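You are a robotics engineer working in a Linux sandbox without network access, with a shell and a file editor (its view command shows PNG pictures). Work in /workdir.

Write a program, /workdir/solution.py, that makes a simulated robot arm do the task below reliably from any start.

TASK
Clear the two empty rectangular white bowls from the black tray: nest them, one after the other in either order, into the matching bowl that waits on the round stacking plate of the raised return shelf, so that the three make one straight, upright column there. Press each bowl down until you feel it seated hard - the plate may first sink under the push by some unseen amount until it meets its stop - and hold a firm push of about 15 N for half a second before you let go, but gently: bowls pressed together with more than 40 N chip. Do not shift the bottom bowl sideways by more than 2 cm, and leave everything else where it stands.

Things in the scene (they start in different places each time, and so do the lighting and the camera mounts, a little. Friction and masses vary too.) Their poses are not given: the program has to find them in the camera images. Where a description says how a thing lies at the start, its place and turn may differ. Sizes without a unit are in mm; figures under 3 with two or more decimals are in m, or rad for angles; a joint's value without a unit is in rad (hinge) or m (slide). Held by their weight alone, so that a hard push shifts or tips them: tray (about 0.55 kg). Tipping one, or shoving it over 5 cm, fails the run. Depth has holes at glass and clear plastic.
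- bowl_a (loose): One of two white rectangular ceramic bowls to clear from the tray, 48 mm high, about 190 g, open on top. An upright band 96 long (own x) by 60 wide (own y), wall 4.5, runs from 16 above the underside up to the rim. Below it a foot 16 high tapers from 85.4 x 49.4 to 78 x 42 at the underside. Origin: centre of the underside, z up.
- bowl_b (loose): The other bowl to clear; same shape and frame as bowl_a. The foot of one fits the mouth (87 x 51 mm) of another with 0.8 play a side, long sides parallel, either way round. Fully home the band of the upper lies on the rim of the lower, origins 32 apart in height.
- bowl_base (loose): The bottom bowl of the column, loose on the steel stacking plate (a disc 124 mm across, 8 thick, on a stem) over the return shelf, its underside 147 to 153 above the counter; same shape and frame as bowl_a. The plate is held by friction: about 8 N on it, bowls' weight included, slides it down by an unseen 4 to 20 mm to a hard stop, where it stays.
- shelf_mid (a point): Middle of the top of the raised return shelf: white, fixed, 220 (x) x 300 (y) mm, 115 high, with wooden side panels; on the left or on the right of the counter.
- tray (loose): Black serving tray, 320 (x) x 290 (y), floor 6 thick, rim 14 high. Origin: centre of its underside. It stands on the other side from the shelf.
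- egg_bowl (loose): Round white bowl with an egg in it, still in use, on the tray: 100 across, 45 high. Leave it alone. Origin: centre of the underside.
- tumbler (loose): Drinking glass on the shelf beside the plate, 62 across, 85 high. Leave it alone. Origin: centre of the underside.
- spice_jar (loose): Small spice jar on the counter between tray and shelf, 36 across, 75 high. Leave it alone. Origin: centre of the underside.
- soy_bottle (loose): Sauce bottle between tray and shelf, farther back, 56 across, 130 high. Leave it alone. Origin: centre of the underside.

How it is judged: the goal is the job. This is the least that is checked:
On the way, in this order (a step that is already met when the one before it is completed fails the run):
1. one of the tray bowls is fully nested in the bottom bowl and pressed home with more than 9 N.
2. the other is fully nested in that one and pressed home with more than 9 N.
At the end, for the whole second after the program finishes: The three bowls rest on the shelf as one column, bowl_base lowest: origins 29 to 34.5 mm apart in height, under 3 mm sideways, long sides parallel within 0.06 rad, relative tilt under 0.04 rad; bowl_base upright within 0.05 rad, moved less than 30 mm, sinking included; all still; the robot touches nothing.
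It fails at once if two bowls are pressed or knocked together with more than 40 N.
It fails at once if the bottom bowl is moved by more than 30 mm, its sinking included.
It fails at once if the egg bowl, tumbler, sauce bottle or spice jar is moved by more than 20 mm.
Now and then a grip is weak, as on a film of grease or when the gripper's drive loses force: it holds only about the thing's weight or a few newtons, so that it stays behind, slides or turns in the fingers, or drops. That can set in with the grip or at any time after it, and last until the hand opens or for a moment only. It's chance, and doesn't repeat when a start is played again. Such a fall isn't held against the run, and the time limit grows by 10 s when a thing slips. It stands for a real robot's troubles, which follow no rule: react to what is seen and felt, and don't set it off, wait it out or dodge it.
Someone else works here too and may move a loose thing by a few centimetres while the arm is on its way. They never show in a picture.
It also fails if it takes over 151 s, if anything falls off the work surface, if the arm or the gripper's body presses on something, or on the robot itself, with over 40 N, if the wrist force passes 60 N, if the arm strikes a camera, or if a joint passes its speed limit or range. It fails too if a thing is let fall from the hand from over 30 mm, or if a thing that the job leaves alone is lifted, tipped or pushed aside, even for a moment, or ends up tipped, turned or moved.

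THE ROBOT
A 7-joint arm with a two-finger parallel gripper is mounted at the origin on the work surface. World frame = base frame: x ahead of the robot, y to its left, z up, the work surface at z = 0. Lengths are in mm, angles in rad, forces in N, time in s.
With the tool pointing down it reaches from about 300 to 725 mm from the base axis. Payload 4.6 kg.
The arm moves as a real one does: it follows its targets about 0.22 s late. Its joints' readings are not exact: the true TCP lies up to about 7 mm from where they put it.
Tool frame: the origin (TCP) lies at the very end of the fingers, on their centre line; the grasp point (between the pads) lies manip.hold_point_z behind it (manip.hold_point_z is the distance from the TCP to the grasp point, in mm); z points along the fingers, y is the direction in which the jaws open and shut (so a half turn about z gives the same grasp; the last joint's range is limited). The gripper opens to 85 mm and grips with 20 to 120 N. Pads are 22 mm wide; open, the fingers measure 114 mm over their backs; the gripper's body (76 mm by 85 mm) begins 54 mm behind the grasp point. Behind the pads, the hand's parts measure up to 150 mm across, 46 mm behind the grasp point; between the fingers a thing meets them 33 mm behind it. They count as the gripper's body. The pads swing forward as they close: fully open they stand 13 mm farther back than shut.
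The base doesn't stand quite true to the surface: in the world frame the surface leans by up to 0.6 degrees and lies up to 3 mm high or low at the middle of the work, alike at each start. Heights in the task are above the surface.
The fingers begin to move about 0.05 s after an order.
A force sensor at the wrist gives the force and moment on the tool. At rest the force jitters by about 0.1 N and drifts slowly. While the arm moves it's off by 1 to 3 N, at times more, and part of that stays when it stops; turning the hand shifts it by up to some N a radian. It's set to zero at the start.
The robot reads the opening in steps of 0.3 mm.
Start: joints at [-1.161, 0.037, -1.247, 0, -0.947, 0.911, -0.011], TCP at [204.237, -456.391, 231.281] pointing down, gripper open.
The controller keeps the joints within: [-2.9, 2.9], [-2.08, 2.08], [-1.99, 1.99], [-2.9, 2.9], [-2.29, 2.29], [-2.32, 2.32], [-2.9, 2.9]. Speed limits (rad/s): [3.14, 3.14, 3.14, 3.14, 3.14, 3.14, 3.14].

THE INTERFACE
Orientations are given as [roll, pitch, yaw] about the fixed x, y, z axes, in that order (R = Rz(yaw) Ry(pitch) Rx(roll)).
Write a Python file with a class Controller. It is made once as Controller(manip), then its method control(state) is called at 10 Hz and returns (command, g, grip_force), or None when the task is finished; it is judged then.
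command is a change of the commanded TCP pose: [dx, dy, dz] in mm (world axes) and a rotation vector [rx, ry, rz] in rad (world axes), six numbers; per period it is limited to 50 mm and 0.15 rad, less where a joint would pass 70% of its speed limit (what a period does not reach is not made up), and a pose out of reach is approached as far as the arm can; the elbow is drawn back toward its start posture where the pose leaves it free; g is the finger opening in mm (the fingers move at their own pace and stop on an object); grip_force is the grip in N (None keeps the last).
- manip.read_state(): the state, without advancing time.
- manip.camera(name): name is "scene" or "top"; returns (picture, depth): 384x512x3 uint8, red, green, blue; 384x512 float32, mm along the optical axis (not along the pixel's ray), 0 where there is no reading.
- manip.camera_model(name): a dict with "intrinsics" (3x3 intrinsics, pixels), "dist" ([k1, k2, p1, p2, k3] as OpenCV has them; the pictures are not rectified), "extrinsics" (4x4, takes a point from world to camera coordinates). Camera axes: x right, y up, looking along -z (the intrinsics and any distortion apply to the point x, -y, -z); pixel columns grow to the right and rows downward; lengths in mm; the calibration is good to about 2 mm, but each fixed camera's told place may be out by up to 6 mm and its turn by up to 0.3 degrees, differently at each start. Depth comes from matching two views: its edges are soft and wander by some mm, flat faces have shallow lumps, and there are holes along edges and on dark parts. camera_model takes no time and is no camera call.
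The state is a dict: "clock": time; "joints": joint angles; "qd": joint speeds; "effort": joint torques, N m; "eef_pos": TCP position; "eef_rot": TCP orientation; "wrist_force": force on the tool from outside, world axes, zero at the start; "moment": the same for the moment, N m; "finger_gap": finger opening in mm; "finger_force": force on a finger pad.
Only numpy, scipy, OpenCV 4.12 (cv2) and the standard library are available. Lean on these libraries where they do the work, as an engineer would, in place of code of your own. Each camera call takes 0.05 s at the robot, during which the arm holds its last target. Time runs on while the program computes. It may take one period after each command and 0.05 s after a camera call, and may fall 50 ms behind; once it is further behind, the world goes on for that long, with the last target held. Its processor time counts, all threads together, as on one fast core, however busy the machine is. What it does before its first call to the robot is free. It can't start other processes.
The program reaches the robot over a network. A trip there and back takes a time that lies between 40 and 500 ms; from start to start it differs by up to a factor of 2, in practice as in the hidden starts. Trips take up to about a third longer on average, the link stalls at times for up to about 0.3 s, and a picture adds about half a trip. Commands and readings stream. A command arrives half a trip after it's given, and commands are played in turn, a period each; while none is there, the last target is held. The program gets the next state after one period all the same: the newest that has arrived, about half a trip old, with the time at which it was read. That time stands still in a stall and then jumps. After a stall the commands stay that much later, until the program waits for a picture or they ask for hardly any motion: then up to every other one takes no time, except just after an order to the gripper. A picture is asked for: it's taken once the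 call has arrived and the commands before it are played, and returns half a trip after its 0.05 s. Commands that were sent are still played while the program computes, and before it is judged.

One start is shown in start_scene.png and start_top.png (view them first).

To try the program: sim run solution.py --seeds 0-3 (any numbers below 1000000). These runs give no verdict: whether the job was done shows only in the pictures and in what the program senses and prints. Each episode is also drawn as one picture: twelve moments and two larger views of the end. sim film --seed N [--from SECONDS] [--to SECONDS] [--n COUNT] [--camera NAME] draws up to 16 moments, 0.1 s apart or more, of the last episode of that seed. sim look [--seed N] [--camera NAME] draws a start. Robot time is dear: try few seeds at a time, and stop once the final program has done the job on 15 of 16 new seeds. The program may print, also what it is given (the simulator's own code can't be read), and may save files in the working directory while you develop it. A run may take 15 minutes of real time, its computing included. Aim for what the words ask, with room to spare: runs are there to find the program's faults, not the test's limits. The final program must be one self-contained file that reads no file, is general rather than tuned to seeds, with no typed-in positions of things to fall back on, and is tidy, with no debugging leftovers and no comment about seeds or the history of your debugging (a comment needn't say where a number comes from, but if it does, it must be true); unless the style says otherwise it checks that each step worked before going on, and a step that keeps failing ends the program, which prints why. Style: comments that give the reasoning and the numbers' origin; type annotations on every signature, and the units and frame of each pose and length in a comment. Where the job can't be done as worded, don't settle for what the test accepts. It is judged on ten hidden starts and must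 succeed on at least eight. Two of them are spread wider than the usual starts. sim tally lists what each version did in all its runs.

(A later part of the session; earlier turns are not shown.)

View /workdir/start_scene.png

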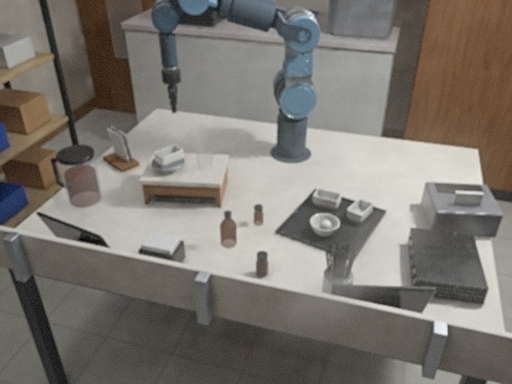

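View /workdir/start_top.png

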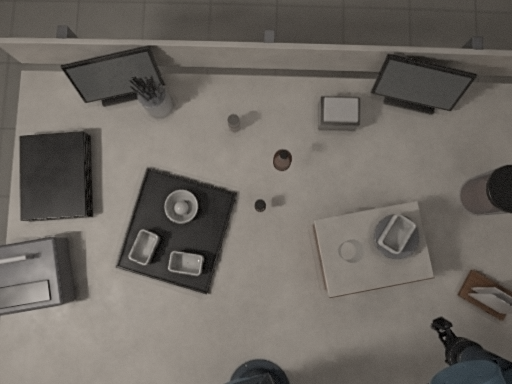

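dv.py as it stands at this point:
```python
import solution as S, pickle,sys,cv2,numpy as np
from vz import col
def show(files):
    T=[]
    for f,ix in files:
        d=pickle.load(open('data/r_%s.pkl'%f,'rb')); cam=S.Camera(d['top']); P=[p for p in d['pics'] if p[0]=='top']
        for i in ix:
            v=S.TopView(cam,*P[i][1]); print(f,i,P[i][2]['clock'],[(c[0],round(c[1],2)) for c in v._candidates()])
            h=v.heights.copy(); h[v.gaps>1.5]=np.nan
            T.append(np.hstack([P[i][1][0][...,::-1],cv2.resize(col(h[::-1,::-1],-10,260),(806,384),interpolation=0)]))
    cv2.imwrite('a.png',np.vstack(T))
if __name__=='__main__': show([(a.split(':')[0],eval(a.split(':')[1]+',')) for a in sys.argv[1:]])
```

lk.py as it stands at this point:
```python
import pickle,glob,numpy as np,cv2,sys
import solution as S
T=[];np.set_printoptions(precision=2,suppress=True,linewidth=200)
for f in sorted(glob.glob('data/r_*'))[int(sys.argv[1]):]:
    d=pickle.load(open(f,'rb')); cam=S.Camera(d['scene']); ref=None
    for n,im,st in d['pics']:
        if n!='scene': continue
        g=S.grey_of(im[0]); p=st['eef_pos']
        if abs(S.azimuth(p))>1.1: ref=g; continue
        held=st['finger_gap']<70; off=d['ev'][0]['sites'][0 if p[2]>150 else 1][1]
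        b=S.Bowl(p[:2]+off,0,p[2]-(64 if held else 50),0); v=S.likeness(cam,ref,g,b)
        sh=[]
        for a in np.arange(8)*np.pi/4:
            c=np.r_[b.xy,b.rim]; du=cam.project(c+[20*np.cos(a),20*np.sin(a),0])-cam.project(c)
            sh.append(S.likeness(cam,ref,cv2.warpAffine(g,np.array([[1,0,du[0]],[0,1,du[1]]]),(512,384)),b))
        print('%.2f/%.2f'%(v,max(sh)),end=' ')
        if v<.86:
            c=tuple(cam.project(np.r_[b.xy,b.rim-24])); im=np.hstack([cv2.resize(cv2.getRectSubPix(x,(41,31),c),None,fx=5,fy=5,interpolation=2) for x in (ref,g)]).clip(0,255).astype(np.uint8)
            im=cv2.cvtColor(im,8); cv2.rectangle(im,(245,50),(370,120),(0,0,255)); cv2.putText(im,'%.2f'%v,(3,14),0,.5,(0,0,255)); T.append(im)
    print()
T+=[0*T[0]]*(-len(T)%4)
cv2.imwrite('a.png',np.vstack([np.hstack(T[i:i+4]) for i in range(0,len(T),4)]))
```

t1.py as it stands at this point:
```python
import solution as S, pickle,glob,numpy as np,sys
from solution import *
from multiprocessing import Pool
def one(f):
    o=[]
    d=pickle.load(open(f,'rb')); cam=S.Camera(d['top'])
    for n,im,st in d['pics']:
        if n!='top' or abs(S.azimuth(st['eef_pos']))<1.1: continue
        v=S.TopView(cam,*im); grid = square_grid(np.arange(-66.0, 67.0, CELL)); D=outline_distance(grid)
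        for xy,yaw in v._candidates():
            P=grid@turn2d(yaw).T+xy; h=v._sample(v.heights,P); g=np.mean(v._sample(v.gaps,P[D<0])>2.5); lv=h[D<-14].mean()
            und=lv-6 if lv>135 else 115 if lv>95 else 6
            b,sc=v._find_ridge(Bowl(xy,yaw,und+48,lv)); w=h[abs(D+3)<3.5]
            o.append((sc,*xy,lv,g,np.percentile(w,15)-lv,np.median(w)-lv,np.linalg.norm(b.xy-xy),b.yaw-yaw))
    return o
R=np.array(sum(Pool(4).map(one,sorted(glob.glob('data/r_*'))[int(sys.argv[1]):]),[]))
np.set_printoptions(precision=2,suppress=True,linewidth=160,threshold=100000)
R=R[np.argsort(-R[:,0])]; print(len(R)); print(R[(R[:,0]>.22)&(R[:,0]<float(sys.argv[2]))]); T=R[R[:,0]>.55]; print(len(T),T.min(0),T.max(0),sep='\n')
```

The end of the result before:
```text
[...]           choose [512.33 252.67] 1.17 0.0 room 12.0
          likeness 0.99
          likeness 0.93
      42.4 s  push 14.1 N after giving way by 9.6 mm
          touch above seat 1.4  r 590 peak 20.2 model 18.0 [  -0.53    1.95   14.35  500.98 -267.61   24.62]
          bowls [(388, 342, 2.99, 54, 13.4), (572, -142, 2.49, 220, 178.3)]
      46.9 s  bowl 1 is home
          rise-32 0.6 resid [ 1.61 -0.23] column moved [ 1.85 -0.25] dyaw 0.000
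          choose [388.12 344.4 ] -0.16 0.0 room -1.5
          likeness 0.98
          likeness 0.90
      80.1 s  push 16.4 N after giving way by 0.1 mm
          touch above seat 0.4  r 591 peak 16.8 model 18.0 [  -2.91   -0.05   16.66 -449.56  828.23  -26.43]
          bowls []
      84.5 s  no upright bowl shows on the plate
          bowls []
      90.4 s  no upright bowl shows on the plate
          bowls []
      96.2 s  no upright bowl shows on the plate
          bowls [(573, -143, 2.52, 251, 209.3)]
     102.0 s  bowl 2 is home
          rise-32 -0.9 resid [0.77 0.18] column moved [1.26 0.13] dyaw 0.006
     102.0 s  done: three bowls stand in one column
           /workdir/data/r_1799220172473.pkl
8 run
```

```bash
cd /workdir; python3 dv.py 1799220172473:3,4,5 | cut -c1-300; cp a.png b.png; python3 lk.py 12; OMP_NUM_THREADS=1 python3 t1.py 4 0.7
```

View /workdir/b.png

View /workdir/a.png

```text
1799220172473 3 46.8583 [(array([390., 348.]), np.float64(2.97)), (array([657.,  12.]), np.float64(2.62)), (array([ 576., -144.]), np.float64(2.44)), (array([381., 303.]), np.float64(0.0))]
1799220172473 4 84.5333 [(array([660.,  12.]), np.float64(2.62)), (array([ 228., -471.]), np.float64(2.09)), (array([ 258., -462.]), np.float64(0.52)), (array([ 285., -486.]), np.float64(1.22)), (array([ 219., -540.]), np.float64(1.4))]
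1799220172473 5 90.375 [(array([657.,  15.]), np.float64(0.7)), (array([258., 501.]), np.float64(2.27)), (array([219., 447.]), np.float64(1.05))]
504
[[   0.7   681.   -210.    178.25    0.      9.21   16.58    3.      0.08]
 [   0.7   588.   -366.    182.25    0.     14.5    19.82    7.62    0.05]
 [   0.7   573.    174.    212.16    0.      7.72   13.75    5.83    0.  ]
 [   0.69  588.    399.    172.66    0.     -2.46   13.64    8.06   -0.05]
 [   0.68  450.    369.    214.75    0.      2.7    11.35    5.      0.1 ]
 [   0.68  624.    246.    214.49    0.      3.21   14.71    9.43    0.1 ]
 [   0.68  588.    399.    205.28    0.     -3.56   13.71    9.      0.15]
 [   0.66  528.   -315.    177.08    0.      8.45   17.86    5.1     0.  ]
 [   0.66  642.   -303.    181.67    0.      8.5    18.21    4.      0.05]
 [   0.66  417.    420.    174.11    0.     14.55   19.61    5.66    0.02]
 [   0.65  645.   -306.    215.5     0.      3.56   14.07    7.28    0.23]
 [   0.62  414.    423.    206.15    0.      7.     17.16    7.      0.17]
 [   0.62  417.    423.    207.56    0.      6.84   15.25    8.6     0.17]
 [   0.62  486.    285.    214.92    0.      4.41   14.97    3.     -0.08]
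 [   0.61  414.    423.    206.01    0.      8.9    16.8     7.      0.17]
 [   0.51  528.   -315.    208.27    0.      8.05   16.62    4.      0.  ]
 [   0.46  525.   -309.     12.68    0.     -5.51   12.46   11.05   -0.12]
 [   0.46  453.   -300.      7.8     0.     -0.08   17.67    8.06    0.08]
 [   0.44  615.    228.      7.35    0.     -1.6     5.87    5.83   -0.25]
 [   0.42  456.    174.     10.13    0.     -3.2     8.2    10.77   -0.1 ]
 [   0.39  456.   -249.      6.58    0.     -1.65    4.77   11.      0.15]
 [   0.37  189.   -540.     19.23    0.66  -17.81   -1.88   14.32   -0.25]
 [   0.36  477.   -270.      6.79    0.     -1.     12.17   10.3    -0.02]
 [   0.35  375.    135.      6.36    0.01   -1.01    5.57    9.22    0.2 ]
 [   0.35  429.    -63.      4.11    0.      0.24    5.42   20.52    0.12]
 [   0.35  357.    261.     24.03    0.     -4.58    7.8     4.12   -0.02]
 [   0.34  486.    177.     24.49    0.     -6.65    6.16   17.03    0.1 ]
 [   0.34  192.    537.      8.33    0.26   -7.59   -4.4    21.21    0.05]
 [   0.34  351.    255.     23.13    0.     -5.55    8.47    5.66    0.1 ]
 [   0.33  354.    261.     23.07    0.     -5.6     7.22    4.47   -0.2 ]
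 [   0.33  453.    342.      5.01    0.     -0.6     4.95   15.62    0.1 ]
 [   0.33  453.   -183.      8.63    0.     -5.49    8.19   19.1     0.  ]
 [   0.33  183.   -564.     22.68    0.78  -19.37    2.58   10.      0.1 ]
 [   0.33  447.    198.     21.24    0.     -6.88    6.37   17.09    0.18]
 [   0.32  180.    543.      3.9     0.41   -4.8     0.26   12.81   -0.23]
 [   0.32  480.    177.     22.35    0.     -8.6     5.44   19.24    0.05]
 [   0.32  180.    627.     22.6     0.3    -5.24    8.27   15.     -0.2 ]
 [   0.32  483.   -138.     24.32    0.     -3.56    5.65   17.72   -0.15]
 [   0.32  381.    303.     15.68    0.     -8.04    9.25   17.72    0.  ]
 [   0.32  486.    -84.      2.39    0.     -4.31    5.09   10.3    -0.07]
 [   0.31  498.    -84.      3.9     0.     -5.4    23.42   14.32   -0.1 ]
 [   0.31  525.    138.     10.39    0.     -4.07    4.89   13.45   -0.12]
 [   0.31  384.    303.     17.88    0.     -8.71    8.26   15.3     0.02]
 [   0.31  180.   -525.      6.62    0.41   -7.74   -2.62    5.83   -0.02]
 [   0.3   489.    177.     24.95    0.     -4.3     4.98    1.41   -0.12]
 [   0.3   453.    240.     21.6     0.     -1.03    7.22    2.83    0.23]
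 [   0.3   180.    558.      8.05    0.71   -5.76   13.34   17.2    -0.2 ]
 [   0.3   180.    627.     28.41    0.57  -23.51    1.61   10.77    0.18]
 [   0.3   192.   -618.     18.58    0.03  -17.89    2.98   15.81   -0.15]
 [   0.3   450.    240.     23.31    0.     -5.25    6.34   18.03   -0.2 ]
 [   0.3   525.    336.     22.78    0.     -2.19    8.63   18.03   -0.1 ]
 [   0.29  183.   -504.     21.12    0.37  -23.51  -13.8    16.28   -0.05]
 [   0.29  273.    549.      1.07    0.     -4.05    1.79   20.      0.08]
 [   0.29  189.   -552.     11.03    0.59  -12.4    -2.57   12.04    0.23]
 [   0.29  477.   -138.     25.86    0.     -4.99    5.74   17.03   -0.2 ]
 [   0.29  201.   -561.     17.18    0.62   -7.63    6.15    6.4     0.25]
 [   0.29  207.    552.     10.51    0.32  -12.72   -8.35   14.56   -0.25]
 [   0.29  201.   -537.     11.84    0.6    -9.87    8.92   10.63    0.1 ]
 [   0.29  519.    339.     23.93    0.     -4.1     8.46   14.14    0.23]
 [   0.29  183.   -507.     10.58    0.32  -12.2    -4.99    8.6    -0.07]
 [   0.29  180.   -552.     18.      0.64  -16.8    13.1    15.81   -0.1 ]
 [   0.29  582.   -246.     25.56    0.     -6.37    4.84    4.47   -0.25]
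 [   0.28  522.    339.     23.35    0.     -3.13    8.41   16.49    0.23]
 [   0.28  201.    561.      6.97    0.39   -7.54   -0.09   14.14    0.  ]
 [   0.28  441.    369.      9.93    0.     -3.72    4.98   22.02    0.2 ]
 [   0.28  411.    351.      8.23    0.     -5.72    8.21   16.03    0.03]
 [   0.28  351.    312.      8.56    0.     -4.76    4.18    5.39    0.  ]
 [   0.28  213.    546.      8.2     0.23   -9.1    -4.04   16.     -0.25]
 [   0.28  450.    231.      5.76    0.     -1.34    8.04    1.41    0.05]
 [   0.28  225.    549.      5.4     0.31   -4.32   31.26   15.03   -0.12]
 [   0.27  504.    240.      8.96    0.     -1.8     8.84   19.85   -0.1 ]
 [   0.27  204.    618.     63.06    0.19  -50.17   -6.81    4.24    0.07]
 [   0.27  219.   -540.      8.42    0.37   -7.99   -2.37   24.04   -0.1 ]
 [   0.27  441.   -147.      9.45    0.     -4.04    6.16   10.05    0.  ]
 [   0.27  492.    -84.      7.42    0.    -10.06    9.95    5.66   -0.17]
 [   0.27  192.    531.     15.34    0.29  -14.55   -8.74   24.04    0.02]
 [   0.27  213.    609.     65.44    0.26  -47.89   -0.19    9.85    0.2 ]
 [   0.27  483.   -177.      6.52    0.     -1.05   10.89    9.     -0.15]
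 [   0.27  210.    615.     37.45    0.31  -26.59   12.67   16.12    0.  ]
 [   0.26  483.   -138.     25.28    0.     -5.6     5.84    8.06   -0.12]
 [   0.26  180.   -564.     11.33    0.76   -7.61    3.55   18.79   -0.12]
 [   0.26  222.   -534.      5.98    0.28   -7.75   -1.59   19.85   -0.15]
 [   0.26  195.   -501.     25.06    0.31  -26.74    0.84   17.26   -0.18]
 [   0.26  189.    543.     15.09    0.38  -16.33   -8.13   21.93   -0.02]
 [   0.26  183.   -531.      9.59    0.77   -4.47    1.31    1.      0.2 ]
 [   0.26  213.    576.     26.99    0.52  -18.92   13.26   18.03   -0.25]
 [   0.26  621.   -285.     22.91    0.     -3.92    6.87    8.94    0.18]
 [   0.26  567.     27.      4.43    0.     -5.11    0.72   20.25    0.08]
 [   0.25  210.   -525.      5.97    0.16   -6.56   -1.72   18.38   -0.15]
 [   0.25  189.    534.      8.95    0.27  -16.03   -7.92   17.8    -0.2 ]
 [   0.25  519.    -81.     10.08    0.    -13.27   18.1     9.22   -0.07]
 [   0.25  555.    -15.      2.4     0.     -5.64   26.71   24.04   -0.12]
 [   0.25  192.   -510.     10.67    0.16  -15.16   -9.02    9.49   -0.25]
 [   0.25  621.   -273.     23.1     0.     -4.82    5.72    5.1    -0.18]
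 [   0.24  549.   -312.      9.25    0.     -4.15    9.51   14.21   -0.18]
 [   0.24  504.    249.      6.86    0.     -0.34    7.7    14.76   -0.15]
 [   0.24  549.    -87.     15.77    0.    -15.71   37.27   17.46    0.07]
 [   0.24  192.    594.     41.64    0.6   -36.84  -18.08   16.16    0.  ]
 [   0.24  186.    525.     31.63    0.24  -32.97  -23.38   22.67    0.25]
 [   0.24  231.    570.     22.89    0.05  -23.36   29.4    23.35   -0.23]
 [   0.24  180.    561.      7.26    0.67   -6.06   -0.45   14.14   -0.23]
 [   0.24  228.    564.     19.01    0.06  -19.73    4.35   18.36   -0.15]
 [   0.24  543.    -78.      3.11    0.     -3.2    25.07   15.03    0.12]
 [   0.24  219.    582.     43.33    0.19  -41.42   -6.71   16.76    0.15]
 [   0.24  192.    522.     12.      0.21  -14.62   -7.85   10.      0.1 ]
 [   0.23  180.    624.     28.69    0.39  -20.34   -4.74    6.08   -0.25]
 [   0.23  180.    627.     27.66    0.36  -16.87   -3.72    6.32   -0.25]
 [   0.23  228.    576.     31.97    0.08  -31.99   10.2    17.46   -0.25]
 [   0.23  213.    624.     21.1     0.37  -16.32   17.3    18.36    0.07]
 [   0.23  192.    534.      8.47    0.33   -8.39   -1.16   18.03   -0.25]
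 [   0.23  363.   -297.      2.02    0.     -3.69    3.03    4.24   -0.02]
 [   0.23  213.   -600.      5.22    0.07   -5.33    0.94   19.24    0.15]
 [   0.23  207.   -594.     18.23    0.38  -15.62    0.57   10.3     0.05]
 [   0.23  228.    543.      8.96    0.11  -10.33   -4.16   14.56   -0.25]
 [   0.22  195.    525.      7.01    0.24  -12.34   -5.33   11.4     0.25]
 [   0.22  240.    561.     16.57    0.18  -17.51   -6.26   21.21    0.2 ]
 [   0.22  216.    534.      7.36    0.24   -7.59   -2.03   17.46    0.07]
 [   0.22  186.   -483.     13.47    0.    -15.99   -9.5    20.     -0.08]]
114
[   0.61  372.   -366.      9.13    0.    -11.72   10.02    1.     -0.17]
[  0.94 684.   423.   215.5    0.    15.83  21.73  12.08   0.25]
Traceback (most recent call last):
  File "/workdir/lk.py", line 10, in <module>
    held=st['finger_gap']<70; off=d['ev'][0]['sites'][0 if p[2]>150 else 1][1]
                                  ~~~~~~~^^^
IndexError: list index out of range
```

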